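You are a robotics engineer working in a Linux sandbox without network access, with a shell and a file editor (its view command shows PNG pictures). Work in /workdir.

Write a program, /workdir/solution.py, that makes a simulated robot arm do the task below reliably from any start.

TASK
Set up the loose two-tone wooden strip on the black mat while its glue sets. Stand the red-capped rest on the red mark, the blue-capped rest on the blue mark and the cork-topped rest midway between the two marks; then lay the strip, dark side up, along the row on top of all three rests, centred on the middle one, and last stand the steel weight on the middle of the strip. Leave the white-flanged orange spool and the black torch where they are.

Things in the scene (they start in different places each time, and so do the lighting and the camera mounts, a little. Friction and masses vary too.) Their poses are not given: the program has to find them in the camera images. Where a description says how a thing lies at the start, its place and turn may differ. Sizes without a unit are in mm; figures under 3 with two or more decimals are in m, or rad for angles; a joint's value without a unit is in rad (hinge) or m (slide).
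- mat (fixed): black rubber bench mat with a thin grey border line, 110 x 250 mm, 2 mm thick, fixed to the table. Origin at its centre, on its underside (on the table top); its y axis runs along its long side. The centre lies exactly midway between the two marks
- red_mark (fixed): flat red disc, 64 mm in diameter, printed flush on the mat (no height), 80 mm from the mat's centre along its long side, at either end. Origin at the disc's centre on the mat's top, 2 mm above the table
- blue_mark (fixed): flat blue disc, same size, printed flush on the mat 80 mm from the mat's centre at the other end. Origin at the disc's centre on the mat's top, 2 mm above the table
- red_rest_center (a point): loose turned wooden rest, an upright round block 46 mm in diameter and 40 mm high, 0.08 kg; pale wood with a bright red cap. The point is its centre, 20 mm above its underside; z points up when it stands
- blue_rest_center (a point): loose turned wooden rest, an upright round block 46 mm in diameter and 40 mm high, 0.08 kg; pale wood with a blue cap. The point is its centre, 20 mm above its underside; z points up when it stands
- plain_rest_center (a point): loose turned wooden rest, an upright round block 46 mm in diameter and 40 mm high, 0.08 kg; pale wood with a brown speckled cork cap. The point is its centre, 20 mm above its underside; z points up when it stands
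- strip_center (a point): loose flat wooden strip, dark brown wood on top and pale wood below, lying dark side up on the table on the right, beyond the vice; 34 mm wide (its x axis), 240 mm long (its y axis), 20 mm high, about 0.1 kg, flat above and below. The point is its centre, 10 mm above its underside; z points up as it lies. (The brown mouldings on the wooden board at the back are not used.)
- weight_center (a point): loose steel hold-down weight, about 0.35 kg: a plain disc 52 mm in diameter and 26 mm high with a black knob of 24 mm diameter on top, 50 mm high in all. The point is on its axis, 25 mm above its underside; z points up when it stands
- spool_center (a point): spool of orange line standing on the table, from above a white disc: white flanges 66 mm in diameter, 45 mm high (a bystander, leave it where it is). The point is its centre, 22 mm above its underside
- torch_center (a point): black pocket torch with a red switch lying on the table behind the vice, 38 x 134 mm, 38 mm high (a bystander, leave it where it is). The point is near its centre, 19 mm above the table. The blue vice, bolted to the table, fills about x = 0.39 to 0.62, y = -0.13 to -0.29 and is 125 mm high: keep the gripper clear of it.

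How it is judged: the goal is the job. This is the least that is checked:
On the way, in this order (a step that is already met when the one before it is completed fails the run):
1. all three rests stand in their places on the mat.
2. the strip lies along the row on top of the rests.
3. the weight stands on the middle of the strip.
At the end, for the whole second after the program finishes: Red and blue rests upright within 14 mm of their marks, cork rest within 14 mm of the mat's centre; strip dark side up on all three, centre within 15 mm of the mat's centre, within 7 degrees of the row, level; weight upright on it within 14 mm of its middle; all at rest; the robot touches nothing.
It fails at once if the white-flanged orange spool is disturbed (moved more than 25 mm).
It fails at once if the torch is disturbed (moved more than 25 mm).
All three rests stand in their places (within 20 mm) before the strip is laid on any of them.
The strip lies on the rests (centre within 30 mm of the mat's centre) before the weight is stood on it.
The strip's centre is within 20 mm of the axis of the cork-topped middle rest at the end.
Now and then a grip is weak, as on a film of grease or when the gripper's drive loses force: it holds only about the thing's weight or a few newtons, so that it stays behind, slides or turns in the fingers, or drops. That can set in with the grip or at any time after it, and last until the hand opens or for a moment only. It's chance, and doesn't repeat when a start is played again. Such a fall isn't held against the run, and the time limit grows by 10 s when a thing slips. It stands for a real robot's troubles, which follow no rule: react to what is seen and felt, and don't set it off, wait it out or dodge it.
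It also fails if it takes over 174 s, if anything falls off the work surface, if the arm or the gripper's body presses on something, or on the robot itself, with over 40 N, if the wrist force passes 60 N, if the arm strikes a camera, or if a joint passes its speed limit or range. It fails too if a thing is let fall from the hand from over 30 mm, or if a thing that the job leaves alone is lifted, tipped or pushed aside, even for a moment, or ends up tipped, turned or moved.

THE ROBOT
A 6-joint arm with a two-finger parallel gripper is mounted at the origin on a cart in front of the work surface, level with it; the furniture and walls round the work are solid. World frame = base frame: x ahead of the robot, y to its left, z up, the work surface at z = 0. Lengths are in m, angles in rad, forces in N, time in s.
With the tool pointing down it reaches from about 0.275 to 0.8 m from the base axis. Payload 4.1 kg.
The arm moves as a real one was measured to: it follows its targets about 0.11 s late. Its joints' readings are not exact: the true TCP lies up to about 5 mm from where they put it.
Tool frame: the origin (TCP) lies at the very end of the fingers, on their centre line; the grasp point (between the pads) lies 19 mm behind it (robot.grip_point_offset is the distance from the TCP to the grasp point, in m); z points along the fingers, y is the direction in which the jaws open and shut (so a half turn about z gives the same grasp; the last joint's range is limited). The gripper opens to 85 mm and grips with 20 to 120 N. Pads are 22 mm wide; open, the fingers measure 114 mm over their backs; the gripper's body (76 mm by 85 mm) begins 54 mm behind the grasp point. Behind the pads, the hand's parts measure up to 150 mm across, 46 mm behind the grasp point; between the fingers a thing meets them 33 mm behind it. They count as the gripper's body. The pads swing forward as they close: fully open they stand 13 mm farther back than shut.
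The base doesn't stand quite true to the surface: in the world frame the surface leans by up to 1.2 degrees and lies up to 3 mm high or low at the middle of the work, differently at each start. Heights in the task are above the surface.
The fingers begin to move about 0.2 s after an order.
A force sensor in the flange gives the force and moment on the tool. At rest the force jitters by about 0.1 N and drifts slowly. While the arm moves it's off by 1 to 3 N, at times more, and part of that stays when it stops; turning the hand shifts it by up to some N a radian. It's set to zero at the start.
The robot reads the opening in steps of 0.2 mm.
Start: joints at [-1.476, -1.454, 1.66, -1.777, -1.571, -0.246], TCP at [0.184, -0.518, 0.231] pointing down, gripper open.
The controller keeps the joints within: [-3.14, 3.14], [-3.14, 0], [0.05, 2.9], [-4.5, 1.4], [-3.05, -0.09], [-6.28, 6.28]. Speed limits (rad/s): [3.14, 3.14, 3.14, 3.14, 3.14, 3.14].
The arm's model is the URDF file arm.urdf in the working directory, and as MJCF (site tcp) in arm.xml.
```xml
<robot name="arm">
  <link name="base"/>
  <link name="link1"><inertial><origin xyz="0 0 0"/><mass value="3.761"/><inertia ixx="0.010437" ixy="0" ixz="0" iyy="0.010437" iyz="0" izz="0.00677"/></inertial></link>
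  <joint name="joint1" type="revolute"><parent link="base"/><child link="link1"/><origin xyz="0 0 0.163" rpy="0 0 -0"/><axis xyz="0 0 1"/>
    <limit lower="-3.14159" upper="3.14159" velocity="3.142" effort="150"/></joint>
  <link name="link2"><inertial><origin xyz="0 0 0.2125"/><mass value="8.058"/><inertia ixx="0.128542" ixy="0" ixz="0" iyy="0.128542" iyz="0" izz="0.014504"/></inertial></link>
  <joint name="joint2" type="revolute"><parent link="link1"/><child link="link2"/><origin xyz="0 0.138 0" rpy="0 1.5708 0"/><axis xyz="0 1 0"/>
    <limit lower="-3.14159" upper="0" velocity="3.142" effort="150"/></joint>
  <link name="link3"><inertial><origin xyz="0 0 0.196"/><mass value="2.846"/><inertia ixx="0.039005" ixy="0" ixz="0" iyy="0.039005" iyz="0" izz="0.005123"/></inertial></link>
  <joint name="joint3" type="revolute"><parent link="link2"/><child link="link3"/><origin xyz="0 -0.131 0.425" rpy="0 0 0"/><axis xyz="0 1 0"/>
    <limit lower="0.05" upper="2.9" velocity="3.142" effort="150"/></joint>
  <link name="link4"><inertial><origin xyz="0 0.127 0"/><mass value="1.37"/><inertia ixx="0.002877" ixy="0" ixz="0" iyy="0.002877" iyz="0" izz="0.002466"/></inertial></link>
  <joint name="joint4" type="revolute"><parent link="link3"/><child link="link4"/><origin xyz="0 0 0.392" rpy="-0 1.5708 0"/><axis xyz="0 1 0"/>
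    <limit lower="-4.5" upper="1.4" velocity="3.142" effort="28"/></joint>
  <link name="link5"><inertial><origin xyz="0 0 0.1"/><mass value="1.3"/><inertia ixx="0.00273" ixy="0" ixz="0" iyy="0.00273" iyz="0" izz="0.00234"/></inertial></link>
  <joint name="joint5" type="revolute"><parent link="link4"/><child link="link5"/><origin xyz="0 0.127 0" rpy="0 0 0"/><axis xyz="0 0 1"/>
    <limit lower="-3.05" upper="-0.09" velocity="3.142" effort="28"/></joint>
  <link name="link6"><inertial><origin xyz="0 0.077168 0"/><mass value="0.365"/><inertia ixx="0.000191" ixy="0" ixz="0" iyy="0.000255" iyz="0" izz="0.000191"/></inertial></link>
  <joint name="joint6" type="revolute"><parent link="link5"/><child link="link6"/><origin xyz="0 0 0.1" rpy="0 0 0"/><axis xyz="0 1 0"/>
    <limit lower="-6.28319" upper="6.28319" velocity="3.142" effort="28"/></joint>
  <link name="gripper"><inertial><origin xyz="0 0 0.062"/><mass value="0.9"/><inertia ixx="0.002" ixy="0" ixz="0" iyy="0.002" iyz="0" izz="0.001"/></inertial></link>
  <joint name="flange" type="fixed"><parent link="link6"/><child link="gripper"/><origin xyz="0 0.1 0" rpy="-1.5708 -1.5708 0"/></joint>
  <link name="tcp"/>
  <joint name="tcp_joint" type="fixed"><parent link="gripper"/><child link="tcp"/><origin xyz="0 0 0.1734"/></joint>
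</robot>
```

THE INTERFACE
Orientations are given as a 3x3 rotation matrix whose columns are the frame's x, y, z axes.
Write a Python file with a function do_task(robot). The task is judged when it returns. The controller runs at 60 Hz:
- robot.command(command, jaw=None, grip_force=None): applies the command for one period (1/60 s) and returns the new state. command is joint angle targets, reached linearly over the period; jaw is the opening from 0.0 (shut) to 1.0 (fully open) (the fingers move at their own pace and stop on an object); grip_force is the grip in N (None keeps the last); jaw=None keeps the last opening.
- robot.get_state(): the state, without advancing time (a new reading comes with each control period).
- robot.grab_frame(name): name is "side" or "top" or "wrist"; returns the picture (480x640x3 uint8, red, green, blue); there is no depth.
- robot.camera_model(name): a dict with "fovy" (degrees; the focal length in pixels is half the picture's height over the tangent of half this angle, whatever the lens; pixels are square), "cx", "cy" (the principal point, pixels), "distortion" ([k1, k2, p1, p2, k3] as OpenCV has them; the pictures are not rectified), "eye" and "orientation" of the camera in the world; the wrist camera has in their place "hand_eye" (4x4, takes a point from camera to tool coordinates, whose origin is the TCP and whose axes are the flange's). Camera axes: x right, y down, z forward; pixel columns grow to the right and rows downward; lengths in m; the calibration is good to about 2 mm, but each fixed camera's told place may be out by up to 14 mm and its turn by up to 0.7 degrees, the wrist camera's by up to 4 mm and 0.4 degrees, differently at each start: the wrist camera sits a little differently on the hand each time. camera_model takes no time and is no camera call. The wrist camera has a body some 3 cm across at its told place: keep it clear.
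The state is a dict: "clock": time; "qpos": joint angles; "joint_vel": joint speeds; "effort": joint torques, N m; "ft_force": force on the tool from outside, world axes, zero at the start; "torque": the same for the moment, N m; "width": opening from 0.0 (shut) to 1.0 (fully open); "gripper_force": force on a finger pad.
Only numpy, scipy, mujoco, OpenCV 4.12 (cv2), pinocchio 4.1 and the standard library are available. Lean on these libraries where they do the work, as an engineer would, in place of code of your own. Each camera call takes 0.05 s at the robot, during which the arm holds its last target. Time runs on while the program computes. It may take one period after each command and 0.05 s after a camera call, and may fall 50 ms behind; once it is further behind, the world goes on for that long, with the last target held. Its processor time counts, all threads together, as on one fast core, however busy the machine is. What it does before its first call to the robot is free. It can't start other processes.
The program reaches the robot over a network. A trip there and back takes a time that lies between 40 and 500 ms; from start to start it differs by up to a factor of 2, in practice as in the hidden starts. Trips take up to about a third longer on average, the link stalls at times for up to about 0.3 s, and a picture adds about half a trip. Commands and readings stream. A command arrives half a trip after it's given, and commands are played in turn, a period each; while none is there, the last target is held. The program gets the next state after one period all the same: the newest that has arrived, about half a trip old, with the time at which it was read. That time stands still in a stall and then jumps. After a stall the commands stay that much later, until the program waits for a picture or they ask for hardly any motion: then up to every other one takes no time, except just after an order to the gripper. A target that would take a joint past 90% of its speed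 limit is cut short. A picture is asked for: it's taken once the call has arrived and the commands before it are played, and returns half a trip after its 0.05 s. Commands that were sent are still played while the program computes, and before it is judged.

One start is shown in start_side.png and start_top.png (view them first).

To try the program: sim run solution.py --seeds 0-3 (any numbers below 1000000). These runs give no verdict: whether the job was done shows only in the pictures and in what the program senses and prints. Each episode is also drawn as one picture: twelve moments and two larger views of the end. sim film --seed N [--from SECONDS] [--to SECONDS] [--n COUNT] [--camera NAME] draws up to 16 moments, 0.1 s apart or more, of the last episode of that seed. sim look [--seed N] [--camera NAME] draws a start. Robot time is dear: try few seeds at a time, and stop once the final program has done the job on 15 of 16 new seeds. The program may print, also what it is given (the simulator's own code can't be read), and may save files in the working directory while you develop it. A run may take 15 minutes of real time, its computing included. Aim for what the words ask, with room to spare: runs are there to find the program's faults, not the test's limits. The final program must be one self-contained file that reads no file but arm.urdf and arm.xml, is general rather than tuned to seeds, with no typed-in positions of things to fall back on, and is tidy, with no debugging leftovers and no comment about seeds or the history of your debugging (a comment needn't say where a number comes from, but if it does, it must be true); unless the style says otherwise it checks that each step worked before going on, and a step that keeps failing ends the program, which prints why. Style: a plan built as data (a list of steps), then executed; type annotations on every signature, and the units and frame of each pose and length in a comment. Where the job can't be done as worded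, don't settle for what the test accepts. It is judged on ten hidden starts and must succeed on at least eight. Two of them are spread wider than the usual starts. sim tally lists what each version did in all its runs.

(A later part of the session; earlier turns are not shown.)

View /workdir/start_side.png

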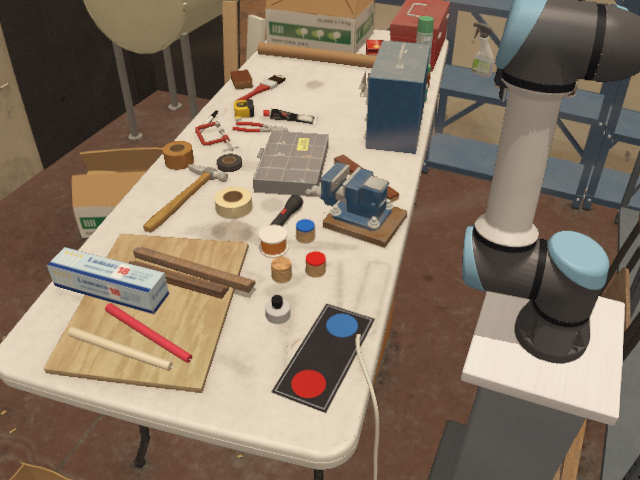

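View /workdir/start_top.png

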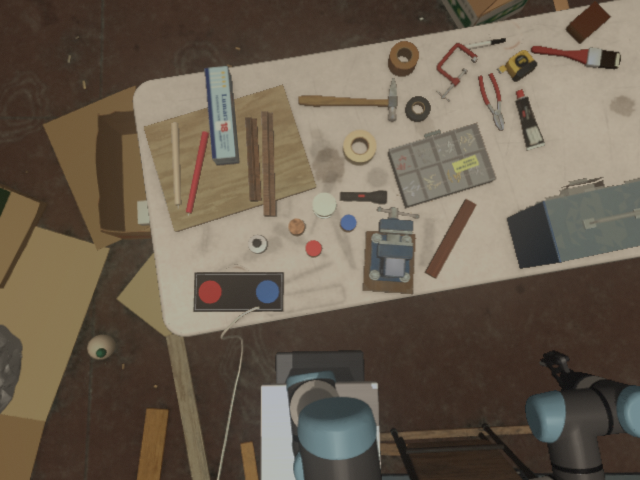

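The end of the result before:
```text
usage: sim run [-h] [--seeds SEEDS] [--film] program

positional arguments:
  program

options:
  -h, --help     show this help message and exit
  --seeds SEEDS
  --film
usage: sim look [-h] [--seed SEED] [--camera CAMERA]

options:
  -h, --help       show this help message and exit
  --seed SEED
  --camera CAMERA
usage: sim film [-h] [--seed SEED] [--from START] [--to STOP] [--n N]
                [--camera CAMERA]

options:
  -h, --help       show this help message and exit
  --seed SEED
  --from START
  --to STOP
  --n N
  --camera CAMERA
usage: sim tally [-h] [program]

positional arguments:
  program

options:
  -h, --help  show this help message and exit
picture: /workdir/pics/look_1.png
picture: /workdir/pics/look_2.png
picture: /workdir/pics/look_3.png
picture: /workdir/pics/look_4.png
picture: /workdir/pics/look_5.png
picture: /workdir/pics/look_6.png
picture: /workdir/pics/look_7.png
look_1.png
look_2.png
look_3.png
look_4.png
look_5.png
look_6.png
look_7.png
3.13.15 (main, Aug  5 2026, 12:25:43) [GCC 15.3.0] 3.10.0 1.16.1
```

```bash
cd /workdir; python -c "
import cv2,numpy as np
I=[cv2.imread(f'pics/look_{i}.png') for i in range(1,8)]
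print([i.shape for i in I])
cv2.imwrite('m.png',np.vstack([np.hstack(I[0:3]),np.hstack(I[3:6])]))"
```

View /workdir/m.png

View /workdir/pics/look_7.png

```text
[(480, 640, 3), (480, 640, 3), (480, 640, 3), (480, 640, 3), (480, 640, 3), (480, 640, 3), (480, 640, 3)]
```

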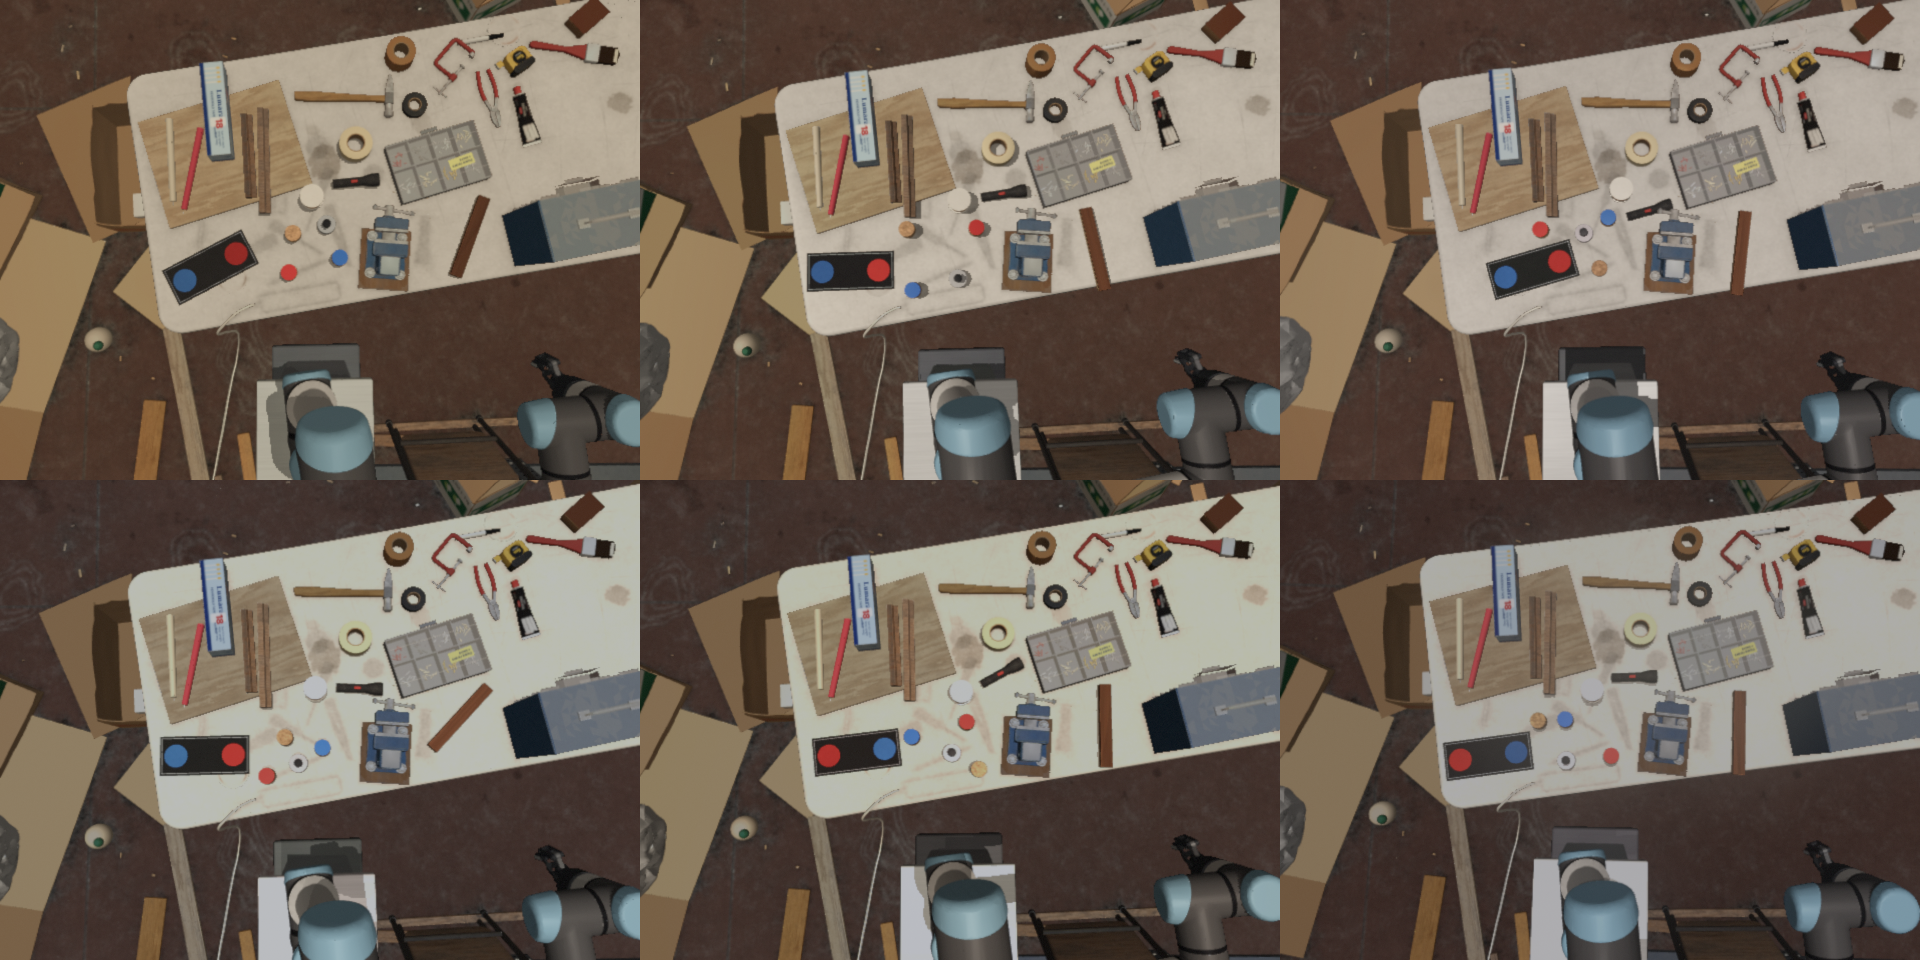

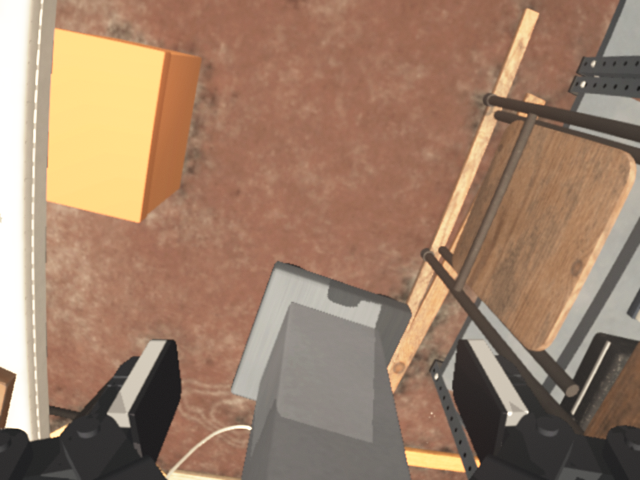

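```bash
cd /workdir; mkdir -p dev; cat > dev/p0.py <<'E'
import numpy as np, pickle, time
def do_task(robot):
    np.set_printoptions(precision=4,suppress=True)
    for n in ("top","side","wrist"): print(n, robot.camera_model(n))
    print(robot.get_state(), robot.grip_point_offset, [a for a in dir(robot) if a[0]!='_'])
    import os; print(os.getcwd(), __file__)
    for n in ("top","side","wrist"):
        robot.grab_frame(n); print(robot.get_state()['clock'])
E
sim run dev/p0.py --seeds 1
```

```text
seed 1: ran (1.74 s)
  peaks (forces smoothed over 0.04 s; joint_speed as a share of its limit): {'wrist_N': 0.02, 'joint_speed': 0.0}
  printed:
    top {'fovy': 53.26724719434671, 'cx': 321.8558598791792, 'cy': 243.38253939124752, 'distortion': array([0.0451, 0.    , 0.    , 0.    , 0.    ]), 'eye': array([ 0.4187, -0.0077,  1.3492]), 'orientation': array([[-0.0189, -0.9972,  0.0725],
           [-0.9998,  0.0188, -0.0025],
           [ 0.0011, -0.0725, -0.9974]])}
    side {'fovy': 44.28605645952588, 'cx': 317.2068253173252, 'cy': 237.19045370474703, 'distortion': array([-0.154,  0.   ,  0.   ,  0.   ,  0.   ]), 'eye': array([0.1475, 0.9043, 0.9229]), 'orientation': array([[-0.924 , -0.2602,  0.2803],
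           [-0.3822,  0.6022, -0.7009],
           [ 0.0136, -0.7547, -0.6559]])}
    wrist {'fovy': 52.19767631791983, 'cx': 314.40873649591634, 'cy': 238.44653914971315, 'distortion': array([-0.1157,  0.    ,  0.    ,  0.    ,  0.    ]), 'hand_eye': array([[-0.0013, -0.9457, -0.3249,  0.0844],
           [ 1.    , -0.0011, -0.0008, -0.003 ],
           [ 0.0004, -0.3249,  0.9457, -0.1428],
           [ 0.    ,  0.    ,  0.    ,  1.    ]])}
    {'clock': 0.0, 'qpos': array([-1.4761, -1.4535,  1.66  , -1.7773, -1.5708, -0.2461]), 'joint_vel': array([-0.0006,  0.0001, -0.0009, -0.0003, -0.0001,  0.0008]), 'effort': array([  0.4844, -28.1316, -22.6506,  -2.5261,   0.0369,   0.0126]), 'ft_force': array([0., 0., 0.]), 'torque': array([0.0059, 0.0039, 0.0022]), 'gripper_force': 0.0, 'width': 1.0003981264637} 0.0187 ['Unreachable', 'camera_model', 'command', 'get_state', 'grab_frame', 'grip_point_offset']
    /workdir /workdir/dev/p0.py
    0.1167
    0.2583
    0.4083
1 run
```

```bash
cd /workdir; mkdir -p dev/top; for s in $(seq 10 45); do f=$(sim look --seed $s --camera top | awk '{print $2}'); mv $f dev/top/$s.png; done; python -c "
import cv2,numpy as np
I=[cv2.imread(f'dev/top/{i}.png')[150:350,120:560] for i in range(10,46)]
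cv2.imwrite('m.png',np.vstack([np.hstack(I[k:k+4]) for k in range(0,36,4)]))"
```

View /workdir/m.png

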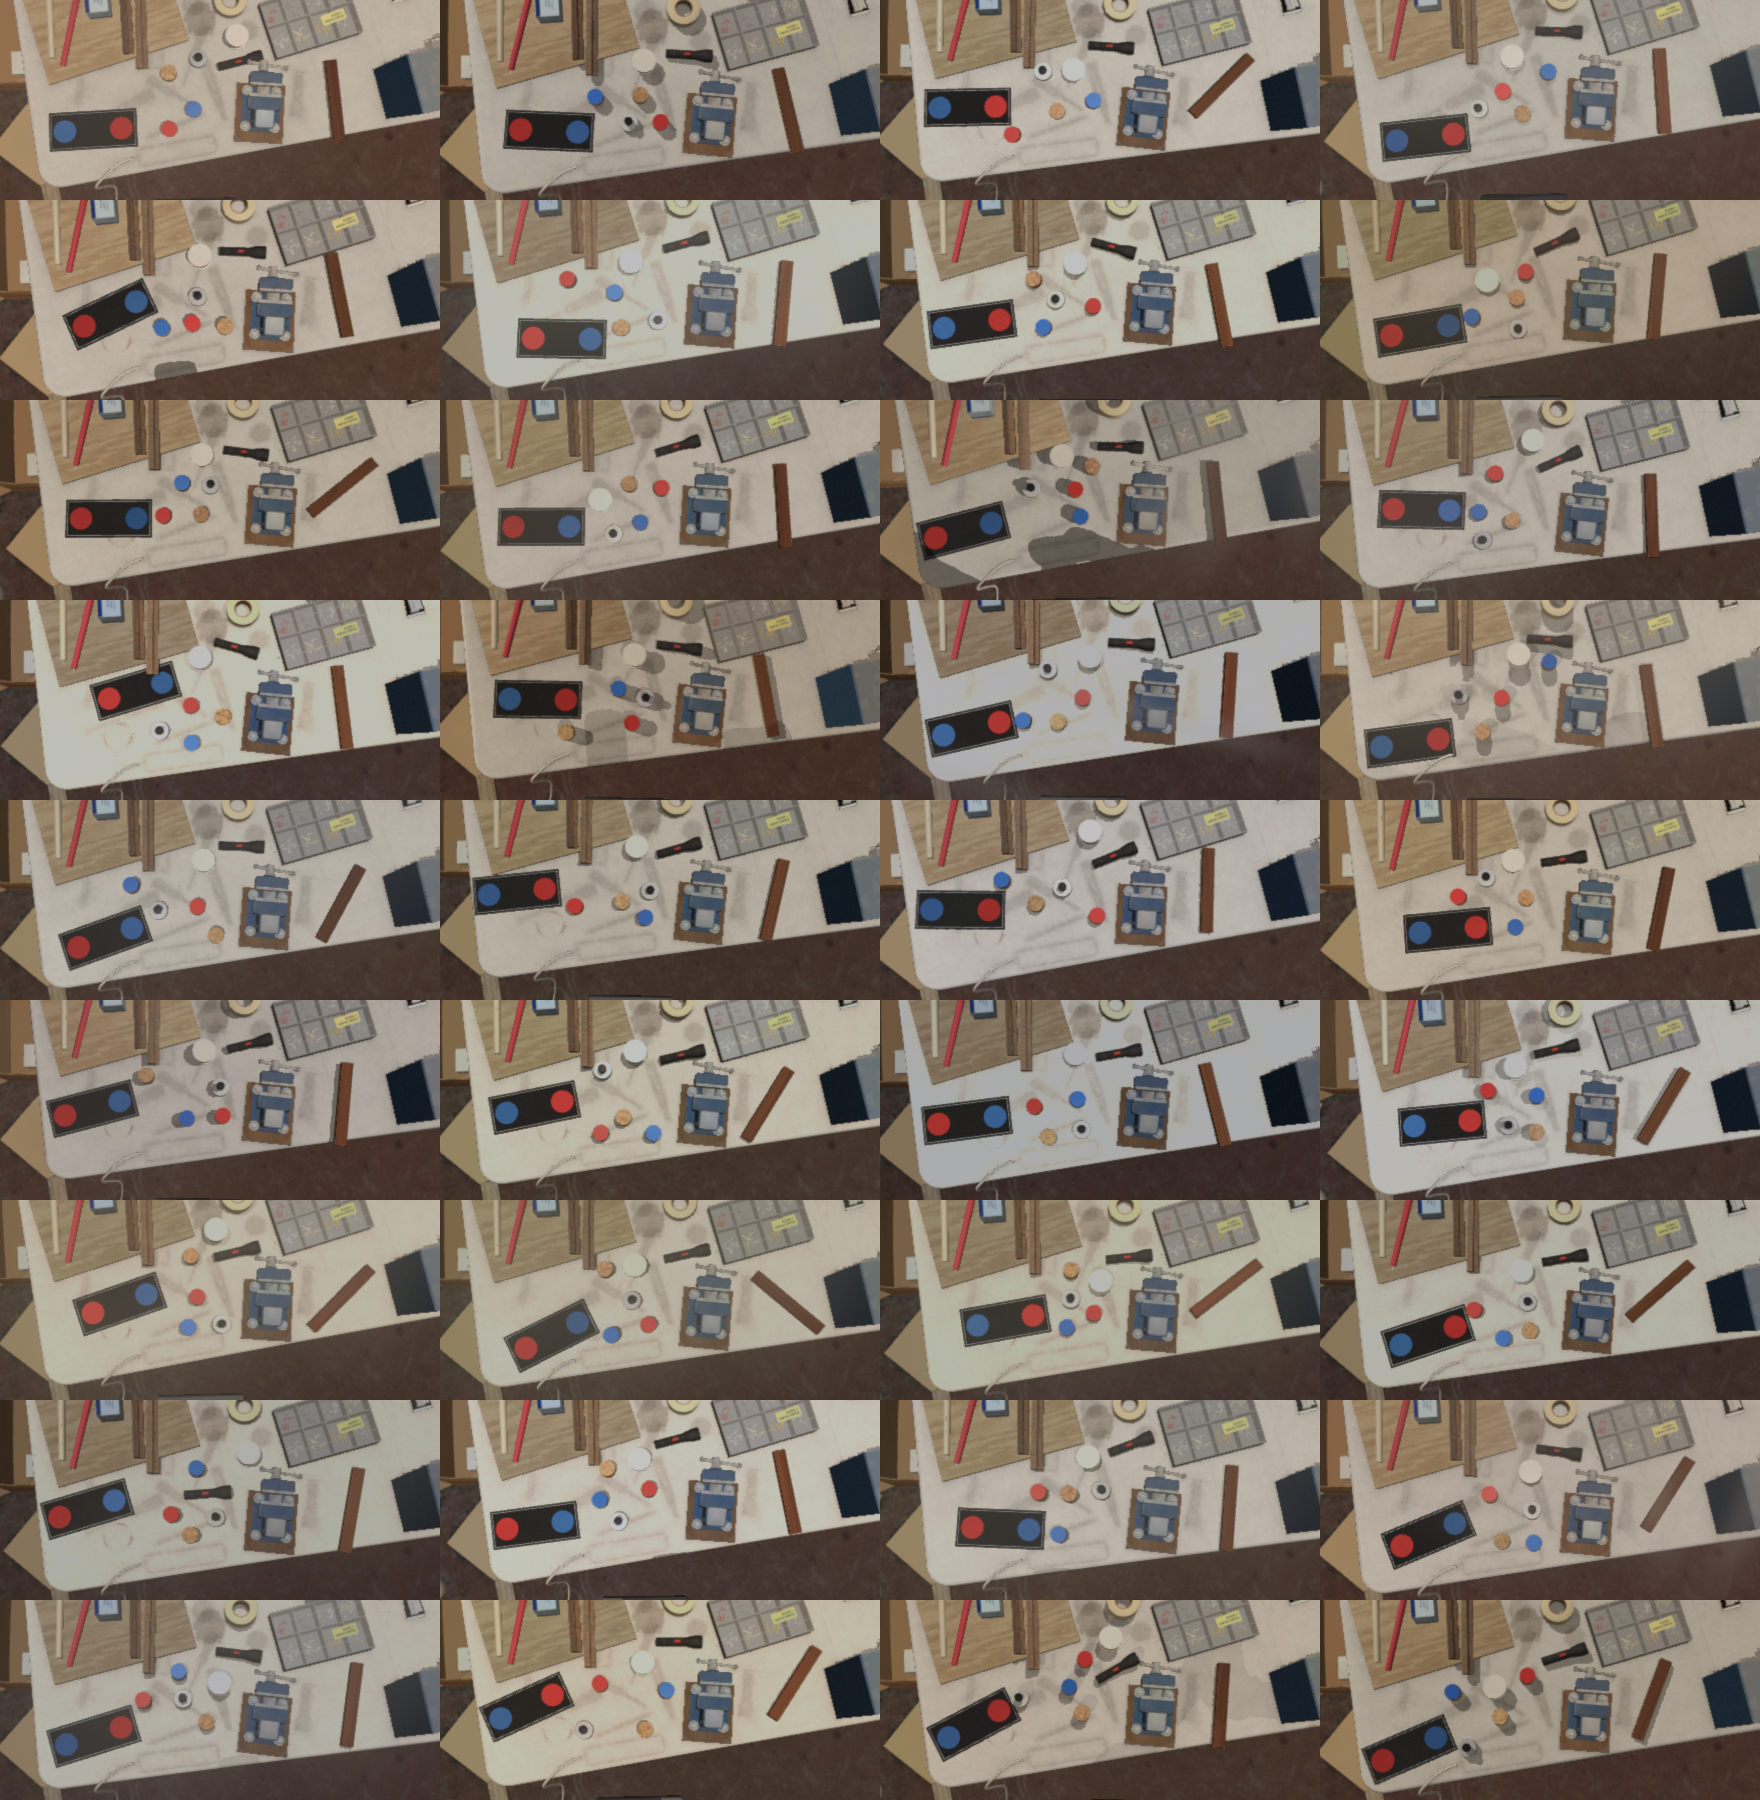

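```bash
cd /workdir; cat > dev/core.py <<'E'
import numpy as np, mujoco, cv2
from scipy.spatial.transform import Rotation
DT=1/60
def down(yaw):
    c,s=np.cos(yaw),np.sin(yaw); return np.array([[c,s,0],[s,-c,0],[0,0,-1.]])
class Arm:
    def __init__(s,robot):
        s.m=mujoco.MjModel.from_xml_path('arm.xml'); s.d=mujoco.MjData(s.m); s.r=robot
        s.st=robot.get_state(); s.q=s.st['qpos'].copy(); s.log=[]; s.n=0
    def fk(s,q):
        s.d.qpos[:]=q; mujoco.mj_kinematics(s.m,s.d); return s.d.site_xpos[0].copy(), s.d.site_xmat[0].reshape(3,3).copy()
    def ik(s,p,R,q):
        q=q.copy(); J=np.zeros((6,6))
        for _ in range(20):
            p0,R0=s.fk(q); e=np.r_[p-p0,cv2.Rodrigues(R@R0.T)[0].ravel()]
            if np.abs(e).max()<1e-5: break
            mujoco.mj_comPos(s.m,s.d); mujoco.mj_jacSite(s.m,s.d,J[:3],J[3:],0); q+=np.linalg.solve(J,e)
        return q
    def cmd(s,q,**k):
        s.q=q; s.st=s.r.command(q,**k); s.n+=1
        s.log.append(np.r_[s.st['clock'],s.fk(q)[0],s.fk(s.st['qpos'])[0],s.st['ft_force'],s.st['torque'],s.st['width'],s.st['gripper_force']])
    def move(s,p,yaw,T):
        p0,R0=s.fk(s.q); y0=np.arctan2(R0[1,0],R0[0,0]); n=int(T/DT); p=np.array(p,float)
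        for i in range(1,n+1):
            u=i/n; u=u**3*(10-15*u+6*u*u)
            s.cmd(s.ik(p0+(p-p0)*u,down(y0+(yaw-y0)*u),s.q))
    def hold(s,T,**k):
        for i in range(int(T/DT)): s.cmd(s.q,**k)
E
cat > dev/p1.py <<'E'
import sys; sys.path.insert(0,'/workdir/dev')
from core import *
import pickle
def do_task(robot):
    a=Arm(robot); D={'cams':{n:robot.camera_model(n) for n in('top','side','wrist')},'shots':[]}
    tag=int(D['cams']['top']['cx']*1000)
    D['top']=robot.grab_frame('top'); D['side']=robot.grab_frame('side')
    for p,y in [((.48,-.38,.25),0),((.5,-.38,.16),0),((.52,0.03,.25),0),((.5,0.03,.16),1.5),((.5,0.3,.2),0),((.5,0.3,.2),1.5),((.5,0.3,.2),-1.5)]:
        a.move(p,y,2.0); a.hold(.3); im=robot.grab_frame('wrist'); st=robot.get_state(); a.hold(.5)
        D['shots'].append((im,st['qpos'],a.st['qpos'],a.q))
        print(st['clock'],np.round(a.fk(st['qpos'])[0]-p,4),np.round(a.fk(a.st['qpos'])[0]-p,4),a.st['ft_force'].round(2))
    D['log']=np.array(a.log); pickle.dump(D,open(f'dev/s_{tag}.pkl','wb')); print(tag)
E
sim run dev/p1.py --seeds 20; sim run dev/p1.py --seeds 22;sim run dev/p1.py --seeds 44; python -c "
import pickle,glob,cv2,numpy as np
R=[]
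for f in sorted(glob.glob('dev/s_*.pkl')):
    D=pickle.load(open(f,'rb')); R.append(np.vstack([D['shots'][i][0] for i in (1,2,3,4)]))
cv2.imwrite('m.png',np.hstack(R)[...,::-1])"
```

View /workdir/m.png

```text
seed 20: ran (22.42 s)
  peaks (forces smoothed over 0.04 s; joint_speed as a share of its limit): {'wrist_N': 0.82, 'joint_speed': 0.88}
  printed:
    2.7417 [-0. -0. -0.] [ 0.  0. -0.] [-5.88 -5.35  0.27]
    5.7 [ 0. -0.  0.] [ 0. -0.  0.] [-5.26 -5.52  0.56]
    8.6667 [-0. -0.  0.] [ 0. -0.  0.] [-5.28 -5.94 -0.12]
    11.6333 [-0. -0. -0.] [-0.  0. -0.] [  0.39 -12.67   0.46]
    14.6333 [-0.  0. -0.] [ 0.  0. -0.] [-5.12 -5.52  0.14]
    17.5833 [-0.  0.  0.] [-0.  0.  0.] [  0.02 -12.66   0.19]
    20.55 [ 0. -0.  0.] [ 0.  0. -0.] [1.53 0.49 0.26]
    321855
seed 20 drawn, picture: /workdir/pics/film_2_20.png
1 run
seed 22: ran (22.9 s)
  peaks (forces smoothed over 0.04 s; joint_speed as a share of its limit): {'wrist_N': 3.22, 'joint_speed': 0.88}
  printed:
    2.8333 [0. 0. 0.] [-0. -0. -0.] [ 2.14 -0.78  0.22]
    5.8917 [-0.  0.  0.] [-0. -0. -0.] [ 2.02 -0.74  0.74]
    8.9 [-0.  0. -0.] [-0.  0. -0.] [ 1.75 -1.21  0.4 ]
    11.8917 [-0. -0. -0.] [ 0. -0.  0.] [3.77 1.4  0.39]
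    14.9 [-0.  0. -0.] [-0. -0. -0.] [ 2.21 -1.1   0.26]
    17.9 [ 0. -0.  0.] [0. 0. 0.] [ 3.57  1.62 -0.01]
    21.0 [-0.  0. -0.] [ 0. -0.  0.] [-0.43  0.17 -0.11]
    321855
seed 22 drawn, picture: /workdir/pics/film_3_22.png
1 run
seed 44: ran (22.42 s)
  peaks (forces smoothed over 0.04 s; joint_speed as a share of its limit): {'wrist_N': 0.76, 'joint_speed': 0.88}
  printed:
    2.725 [ 0.  0. -0.] [-0.  0. -0.] [-3.45 -0.41 -0.2 ]
    5.6833 [-0.  0. -0.] [ 0. -0.  0.] [-3.34 -0.15  0.4 ]
    8.6417 [ 0. -0. -0.] [0. 0. 0.] [-2.81 -0.7   0.26]
    11.5917 [-0.  0. -0.] [ 0.  0. -0.] [-3.69 -4.1   0.33]
    14.55 [-0.  0. -0.] [-0.  0. -0.] [-3.37 -1.   -0.07]
    17.5083 [ 0. -0. -0.] [ 0.  0. -0.] [-3.93 -3.89  0.29]
    20.55 [-0.  0. -0.] [0. 0. 0.] [ 0.33 -1.16  0.12]
    321855
seed 44 drawn, picture: /workdir/pics/film_4_44.png
1 run
```

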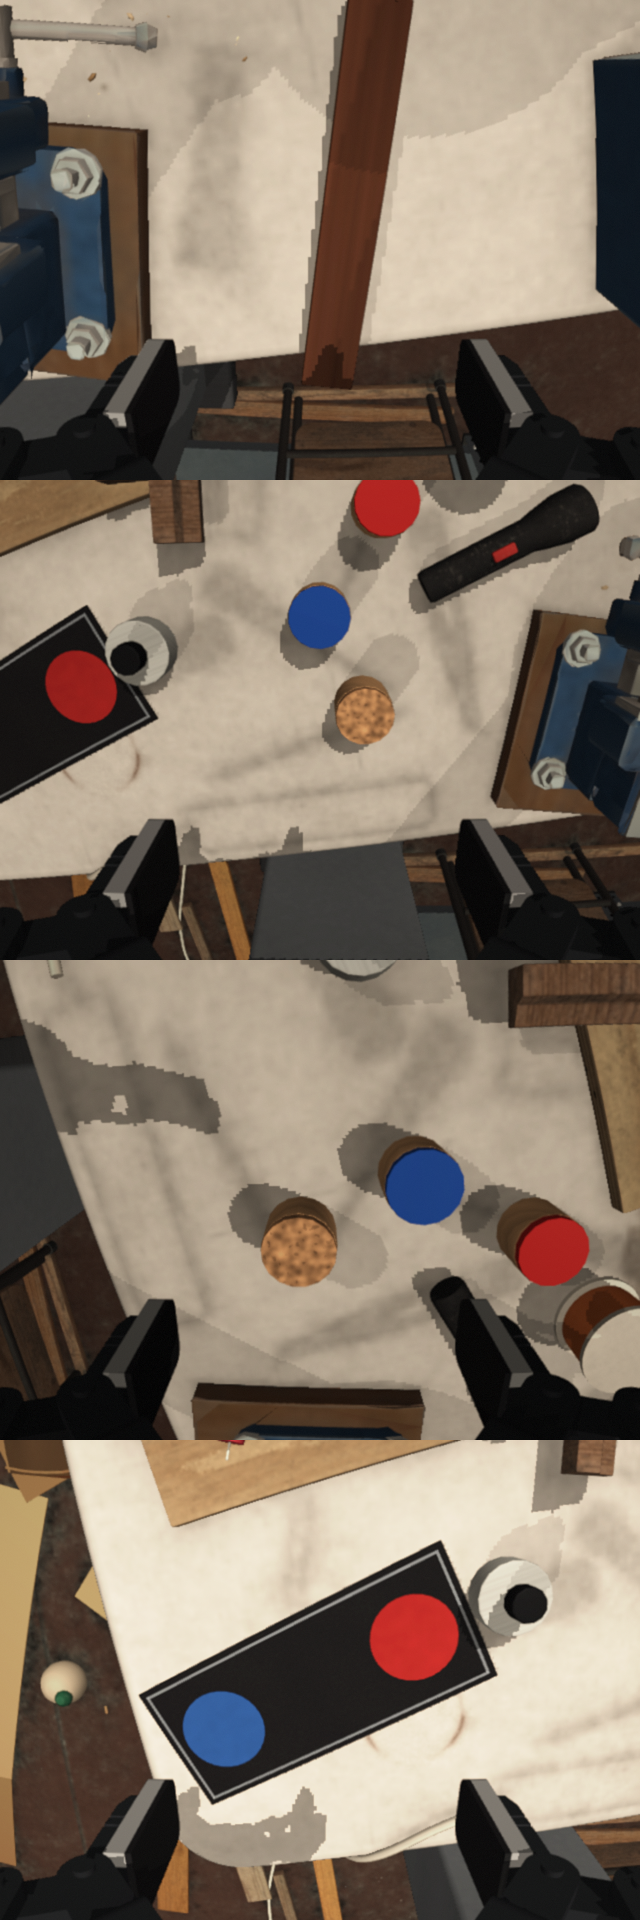

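```bash
cd /workdir; cat > dev/vis.py <<'E'
from __future__ import annotations
import numpy as np, cv2
from dataclasses import dataclass
from typing import Any
Array=np.ndarray

class View:
    """One picture with the camera's lens and its pose in the world."""

    def __init__(self, image: Array, model: dict[str, Any], eye: Array, axes: Array) -> None:
        focal = image.shape[0] / 2 / np.tan(np.radians(model["fovy"]) / 2)  # px
        self.matrix = np.array([[focal, 0, model["cx"]], [0, focal, model["cy"]], [0, 0, 1]])
        self.distortion = np.asarray(model["distortion"], float)
        self.eye = np.asarray(eye, float)  # m, world
        self.axes = np.asarray(axes, float)  # camera axes in the world
        self.image = image
        pixels = image[::4, ::4].reshape(-1, 3).astype(np.float32)
        level = pixels.min(axis=1)
        low, high = np.percentile(level, [80, 97])
        white = np.median(pixels[(level >= low) & (level <= high)], axis=0)
        self.colour = image.astype(np.float32) / np.maximum(white, 1)  # the table is (1, 1, 1)

    def project(self, points: Array) -> Array:
        local = (points - self.eye) @ self.axes
        x, y = np.moveaxis(np.clip(local[..., :2] / np.maximum(local[..., 2:], 1e-3), -1, 1), -1, 0)
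        k1, k2, p1, p2, k3 = self.distortion
        r2 = x * x + y * y
        gain = 1 + r2 * (k1 + r2 * (k2 + r2 * k3))
        bent = np.stack([x * gain + 2 * p1 * x * y + p2 * (r2 + 2 * x * x),
                         y * gain + 2 * p2 * x * y + p1 * (r2 + 2 * y * y)], axis=-1)
        return bent * self.matrix[0, 0] + self.matrix[:2, 2]

    def sample(self, points: Array) -> Array:
        return cv2.remap(self.colour, self.project(points).astype(np.float32), None, cv2.INTER_LINEAR, borderMode=cv2.BORDER_REPLICATE)

def grid(low, high, z, cell):
    x, y = np.meshgrid(np.arange(low[0], high[0], cell), np.arange(low[1], high[1], cell), indexing="ij")
    return np.stack([x, y, np.full_like(x, z)], axis=-1)

def redness(c): return (c[...,0]-np.maximum(c[...,1],c[...,2]))/(c[...,0]+0.3)
def blueness(c): return (c[...,2]-c[...,0])/(c[...,2]+0.3)
def tanness(c): return (c[...,1]-c[...,2])/(c[...,1]+0.3)*2
def darkness(c): return 1-np.minimum(c.max(axis=-1),.8)/.8
def brownness(c): return (c[...,0]-c[...,1])/(c[...,0]+0.15)+0.5*(1-np.minimum(c[...,1],1))

def masked_mean(f, mask): return cv2.filter2D(f,-1,(mask/mask.sum()).astype(np.float32),borderType=cv2.BORDER_REPLICATE)
def offsets(r, cell):
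    n=int(r/cell)+1; a=np.arange(-n,n+1)*cell
    return np.meshgrid(a,a,indexing='ij')
def disc_score(f, r, cell):
    x,y=offsets(r+.012,cell); d=np.hypot(x,y); inner=d<r-.003; ring=(d>r+.003)&(d<r+.011)
    m=masked_mean(f,inner); sd=np.sqrt(np.maximum(masked_mean(f*f,inner)-m*m,0))
    sector=np.floor(np.arctan2(y,x)/(np.pi/4))%8
    around=np.sort([masked_mean(np.maximum(f,0),ring&(sector==k)) for k in range(8)],axis=0)
    return m-.5*sd-around[3:].mean(axis=0)
def bar_score(f,cell):
    x,y=offsets(.135,cell); best=np.full(f.shape,-9.,np.float32); ang=np.zeros(f.shape)
    for a in np.arange(0,np.pi,np.pi/45):
        u=np.abs(x*np.cos(a)+y*np.sin(a)); v=-x*np.sin(a)+y*np.cos(a)
        inner=(u<.118)&(np.abs(v)<.014)
        m=masked_mean(f,inner); sd=np.sqrt(np.maximum(masked_mean(f*f,inner)-m*m,0))
        s=m-sd-np.maximum(*[masked_mean(f,(u<.118)&(np.abs(v-k*.028)<.007)) for k in(-1,1)])
        ang[s>best]=a; best=np.maximum(best,s)
    return best,ang
def spool_score(c,cell):
    x,y=offsets(.04,cell); d=np.hypot(x,y); sector=np.floor(np.arctan2(y,x)/(np.pi/6))%12
    inner=d<.028; m=masked_mean(c,inner); sd=np.sqrt(np.maximum(masked_mean(c*c,inner)-m*m,0)).sum(-1)
    steps=[np.minimum(np.linalg.norm(masked_mean(c,(np.abs(d-.035)<.002)&(sector==k))-m,axis=-1),.1) for k in range(12)]
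    return np.mean(steps,axis=0)-sd-np.maximum(.85-m.min(-1),0)
def peaks(s,g,n=3,sep=.03):
    s=s.copy(); out=[]
    for _ in range(n):
        i=np.unravel_index(s.argmax(),s.shape); out.append((float(s[i]),g[i],i)); s[np.linalg.norm(g-g[i],axis=-1)<sep]=-9
    return out
E
cat > dev/t1.py <<'E'
import sys; sys.path.insert(0,'dev')
from vis import *
import pickle,time
np.set_printoptions(precision=4,suppress=True)
D=pickle.load(open('dev/s_321855.pkl','rb')); M=D['cams']['top']; print(D['cams'])
O=[]
for s in range(10,46):
    im=cv2.imread(f'dev/top/{s}.png')[...,::-1].copy(); v=View(im,M,M['eye'],M['orientation']); t=time.process_time()
    g=grid((.28,-.55),(.78,.55),.04,.002); c=v.sample(g); out=im.copy(); txt=''
    g4=g[::2,::2]; b,ang=bar_score(brownness(c)[::2,::2],.004)
    for n,sc,gg,k,col in [('red',disc_score(redness(c),.023,.002),g,3,(255,0,0)),('blue',disc_score(blueness(c),.023,.002),g,3,(0,0,255)),('rm',disc_score(redness(c),.032,.002),g,2,(255,0,255)),('bm',disc_score(blueness(c),.032,.002),g,2,(0,255,255)),('cork',disc_score(tanness(c),.023,.002),g,2,(255,128,0)),('knob',disc_score(darkness(c),.012,.002),g,2,(0,255,0)),('spool',spool_score(c,.002),g,2,(255,255,0)),('strip',b,g4,2,(255,255,255))]:
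        P=peaks(sc,gg,k,.1 if n=='strip' else .04); txt+=f' {n} '+' '.join('%.2f'%p[0] for p in P)
        cv2.circle(out,tuple(v.project(P[0][1]).round().astype(int).tolist()),14,col,1)
    print(s,txt,'%.2f'%(time.process_time()-t)); O.append(out[150:350,120:560,::-1])
cv2.imwrite('m.png',np.vstack([np.hstack(O[k:k+4]) for k in range(0,36,4)]))
E
python dev/t1.py
```

View /workdir/m.png

```text
{'top': {'fovy': 53.26724719434671, 'cx': 321.8558598791792, 'cy': 243.38253939124752, 'distortion': array([0.0451, 0.    , 0.    , 0.    , 0.    ]), 'eye': array([ 0.3909, -0.002 ,  1.3569]), 'orientation': array([[-0.0063, -0.9927,  0.1207],
       [-1.    ,  0.0061, -0.0026],
       [ 0.0018, -0.1207, -0.9927]])}, 'side': {'fovy': 44.28605645952588, 'cx': 317.2068253173252, 'cy': 237.19045370474703, 'distortion': array([-0.154,  0.   ,  0.   ,  0.   ,  0.   ]), 'eye': array([0.0972, 0.9041, 0.8921]), 'orientation': array([[-0.8948, -0.2798,  0.3478],
       [-0.4464,  0.56  , -0.6979],
       [ 0.0005, -0.7798, -0.626 ]])}, 'wrist': {'fovy': 52.19767631791983, 'cx': 314.40873649591634, 'cy': 238.44653914971315, 'distortion': array([-0.1157,  0.    ,  0.    ,  0.    ,  0.    ]), 'hand_eye': array([[-0.0013, -0.9457, -0.3249,  0.0844],
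       [ 1.    , -0.0011, -0.0008, -0.003 ],
       [ 0.0004, -0.3249,  0.9457, -0.1428],
       [ 0.    ,  0.    ,  0.    ,  1.    ]])}}
10  red 0.40 0.11 0.11 blue 0.40 0.10 0.07 rm 0.40 0.15 bm 0.38 0.14 cork 0.29 0.12 knob 0.53 0.36 spool 0.09 0.05 strip 0.50 0.23 8.87
11  red 0.49 0.13 0.11 blue 0.53 0.11 0.10 rm 0.51 0.19 bm 0.44 0.20 cork 0.31 0.20 knob 0.64 0.39 spool 0.09 0.04 strip 0.52 0.26 8.72
12  red 0.44 0.14 0.10 blue 0.44 0.09 0.09 rm 0.51 0.17 bm 0.44 0.16 cork 0.29 0.18 knob 0.56 0.44 spool 0.09 0.05 strip 0.48 0.14 6.85
13  red 0.40 0.12 0.10 blue 0.41 0.11 0.07 rm 0.43 0.17 bm 0.39 0.16 cork 0.28 0.10 knob 0.40 0.28 spool 0.09 0.04 strip 0.47 0.24 9.31
14  red 0.48 0.13 0.11 blue 0.50 0.09 0.09 rm 0.49 0.20 bm 0.44 0.18 cork 0.32 0.19 knob 0.60 0.43 spool 0.09 0.06 strip 0.53 0.18 7.46
15  red 0.38 0.12 0.10 blue 0.38 0.08 0.07 rm 0.40 0.16 bm 0.34 0.13 cork 0.26 0.13 knob 0.34 0.30 spool 0.09 0.06 strip 0.45 0.23 7.72
16  red 0.44 0.13 0.13 blue 0.49 0.10 0.09 rm 0.50 0.16 bm 0.45 0.17 cork 0.28 0.15 knob 0.60 0.41 spool 0.09 0.06 strip 0.53 0.23 8.77
17  red 0.39 0.12 0.09 blue 0.41 0.09 0.07 rm 0.42 0.17 bm 0.37 0.14 cork 0.26 0.10 knob 0.49 0.31 spool 0.09 0.06 strip 0.46 0.22 9.02
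18  red 0.47 0.14 0.11 blue 0.48 0.12 0.09 rm 0.49 0.17 bm 0.44 0.17 cork 0.29 0.18 knob 0.62 0.43 spool 0.09 0.05 strip 0.53 0.13 9.53
19  red 0.44 0.12 0.12 blue 0.42 0.12 0.08 rm 0.39 0.17 bm 0.37 0.14 cork 0.28 0.19 knob 0.46 0.40 spool 0.08 0.06 strip 0.53 0.22 9.56
20  red 0.50 0.15 0.10 blue 0.52 0.09 0.08 rm 0.50 0.19 bm 0.44 0.18 cork 0.28 0.13 knob 0.59 0.36 spool 0.09 0.06 strip 0.19 0.16 9.48
21  red 0.41 0.12 0.10 blue 0.40 0.11 0.08 rm 0.39 0.16 bm 0.38 0.14 cork 0.26 0.18 knob 0.45 0.33 spool 0.09 0.04 strip 0.50 0.23 8.40
22  red 0.41 0.13 0.12 blue 0.43 0.12 0.09 rm 0.48 0.17 bm 0.41 0.13 cork 0.31 0.15 knob 0.54 0.39 spool 0.09 0.05 strip 0.55 0.27 7.77
23  red 0.49 0.12 0.11 blue 0.53 0.11 0.10 rm 0.49 0.18 bm 0.45 0.19 cork 0.34 0.19 knob 0.64 0.40 spool 0.09 0.07 strip 0.41 0.16 7.94
24  red 0.35 0.14 0.09 blue 0.45 0.09 0.09 rm 0.49 0.15 bm 0.43 0.16 cork 0.33 0.17 knob 0.53 0.39 spool 0.07 0.06 strip 0.54 0.26 7.47
25  red 0.42 0.13 0.09 blue 0.41 0.09 0.07 rm 0.39 0.16 bm 0.36 0.14 cork 0.25 0.18 knob 0.50 0.28 spool 0.09 0.05 strip 0.35 0.18 7.09
26  red 0.43 0.12 0.10 blue 0.43 0.10 0.08 rm 0.45 0.17 bm 0.41 0.15 cork 0.28 0.18 knob 0.45 0.36 spool 0.09 0.04 strip 0.43 0.15 8.48
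27  red 0.50 0.12 0.11 blue 0.50 0.09 0.09 rm 0.51 0.20 bm 0.44 0.17 cork 0.31 0.18 knob 0.64 0.44 spool 0.09 0.04 strip 0.51 0.24 9.14
28  red 0.47 0.12 0.11 blue 0.50 0.10 0.10 rm 0.51 0.19 bm 0.43 0.18 cork 0.33 0.15 knob 0.58 0.42 spool 0.09 0.06 strip 0.55 0.17 9.04
29  red 0.49 0.14 0.11 blue 0.48 0.10 0.09 rm 0.50 0.19 bm 0.46 0.16 cork 0.32 0.19 knob 0.64 0.43 spool 0.09 0.05 strip 0.52 0.25 7.16
30  red 0.47 0.13 0.13 blue 0.46 0.10 0.09 rm 0.44 0.18 bm 0.39 0.16 cork 0.27 0.20 knob 0.54 0.36 spool 0.09 0.06 strip 0.47 0.22 9.09
31  red 0.38 0.12 0.10 blue 0.44 0.09 0.09 rm 0.50 0.15 bm 0.45 0.16 cork 0.29 0.18 knob 0.48 0.42 spool 0.09 0.05 strip 0.52 0.15 8.67
32  red 0.45 0.12 0.11 blue 0.47 0.10 0.09 rm 0.52 0.17 bm 0.44 0.17 cork 0.35 0.20 knob 0.61 0.44 spool 0.09 0.05 strip 0.56 0.27 9.16
33  red 0.49 0.13 0.11 blue 0.51 0.09 0.09 rm 0.51 0.19 bm 0.45 0.18 cork 0.30 0.19 knob 0.66 0.39 spool 0.09 0.05 strip 0.49 0.17 8.96
34  red 0.35 0.11 0.09 blue 0.40 0.08 0.06 rm 0.39 0.14 bm 0.34 0.14 cork 0.26 0.08 knob 0.44 0.28 spool 0.09 0.06 strip 0.42 0.13 9.77
35  red 0.38 0.11 0.09 blue 0.39 0.08 0.07 rm 0.38 0.14 bm 0.31 0.14 cork 0.22 0.17 knob 0.44 0.29 spool 0.08 0.06 strip 0.43 0.12 8.45
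36  red 0.39 0.12 0.09 blue 0.42 0.10 0.08 rm 0.42 0.16 bm 0.39 0.14 cork 0.28 0.15 knob 0.52 0.33 spool 0.09 0.05 strip 0.47 0.16 8.23
37  red 0.42 0.14 0.10 blue 0.47 0.09 0.09 rm 0.51 0.17 bm 0.45 0.16 cork 0.31 0.17 knob 0.63 0.42 spool 0.08 0.05 strip 0.52 0.13 8.73
38  red 0.43 0.13 0.10 blue 0.44 0.09 0.08 rm 0.45 0.16 bm 0.42 0.16 cork 0.29 0.17 knob 0.54 0.34 spool 0.08 0.05 strip 0.48 0.24 9.96
39  red 0.43 0.13 0.10 blue 0.47 0.10 0.09 rm 0.49 0.15 bm 0.44 0.15 cork 0.30 0.13 knob 0.51 0.41 spool 0.09 0.05 strip 0.57 0.29 8.54
40  red 0.37 0.14 0.09 blue 0.41 0.08 0.08 rm 0.44 0.16 bm 0.39 0.15 cork 0.27 0.19 knob 0.49 0.33 spool 0.09 0.04 strip 0.45 0.24 8.38
41  red 0.36 0.12 0.10 blue 0.44 0.09 0.07 rm 0.50 0.15 bm 0.40 0.16 cork 0.26 0.18 knob 0.40 0.36 spool 0.08 0.04 strip 0.34 0.15 8.92
42  red 0.34 0.14 0.10 blue 0.39 0.11 0.07 rm 0.39 0.14 bm 0.35 0.14 cork 0.24 0.16 knob 0.43 0.30 spool 0.09 0.05 strip 0.43 0.18 8.95
43  red 0.43 0.13 0.12 blue 0.45 0.09 0.09 rm 0.48 0.17 bm 0.45 0.16 cork 0.30 0.14 knob 0.54 0.42 spool 0.09 0.06 strip 0.54 0.15 8.63
44  red 0.49 0.13 0.11 blue 0.51 0.09 0.09 rm 0.50 0.20 bm 0.45 0.17 cork 0.31 0.18 knob 0.66 0.37 spool 0.09 0.05 strip 0.49 0.22 9.01
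45  red 0.51 0.13 0.11 blue 0.52 0.11 0.10 rm 0.50 0.20 bm 0.46 0.18 cork 0.33 0.19 knob 0.66 0.39 spool 0.09 0.05 strip 0.45 0.17 9.26
```

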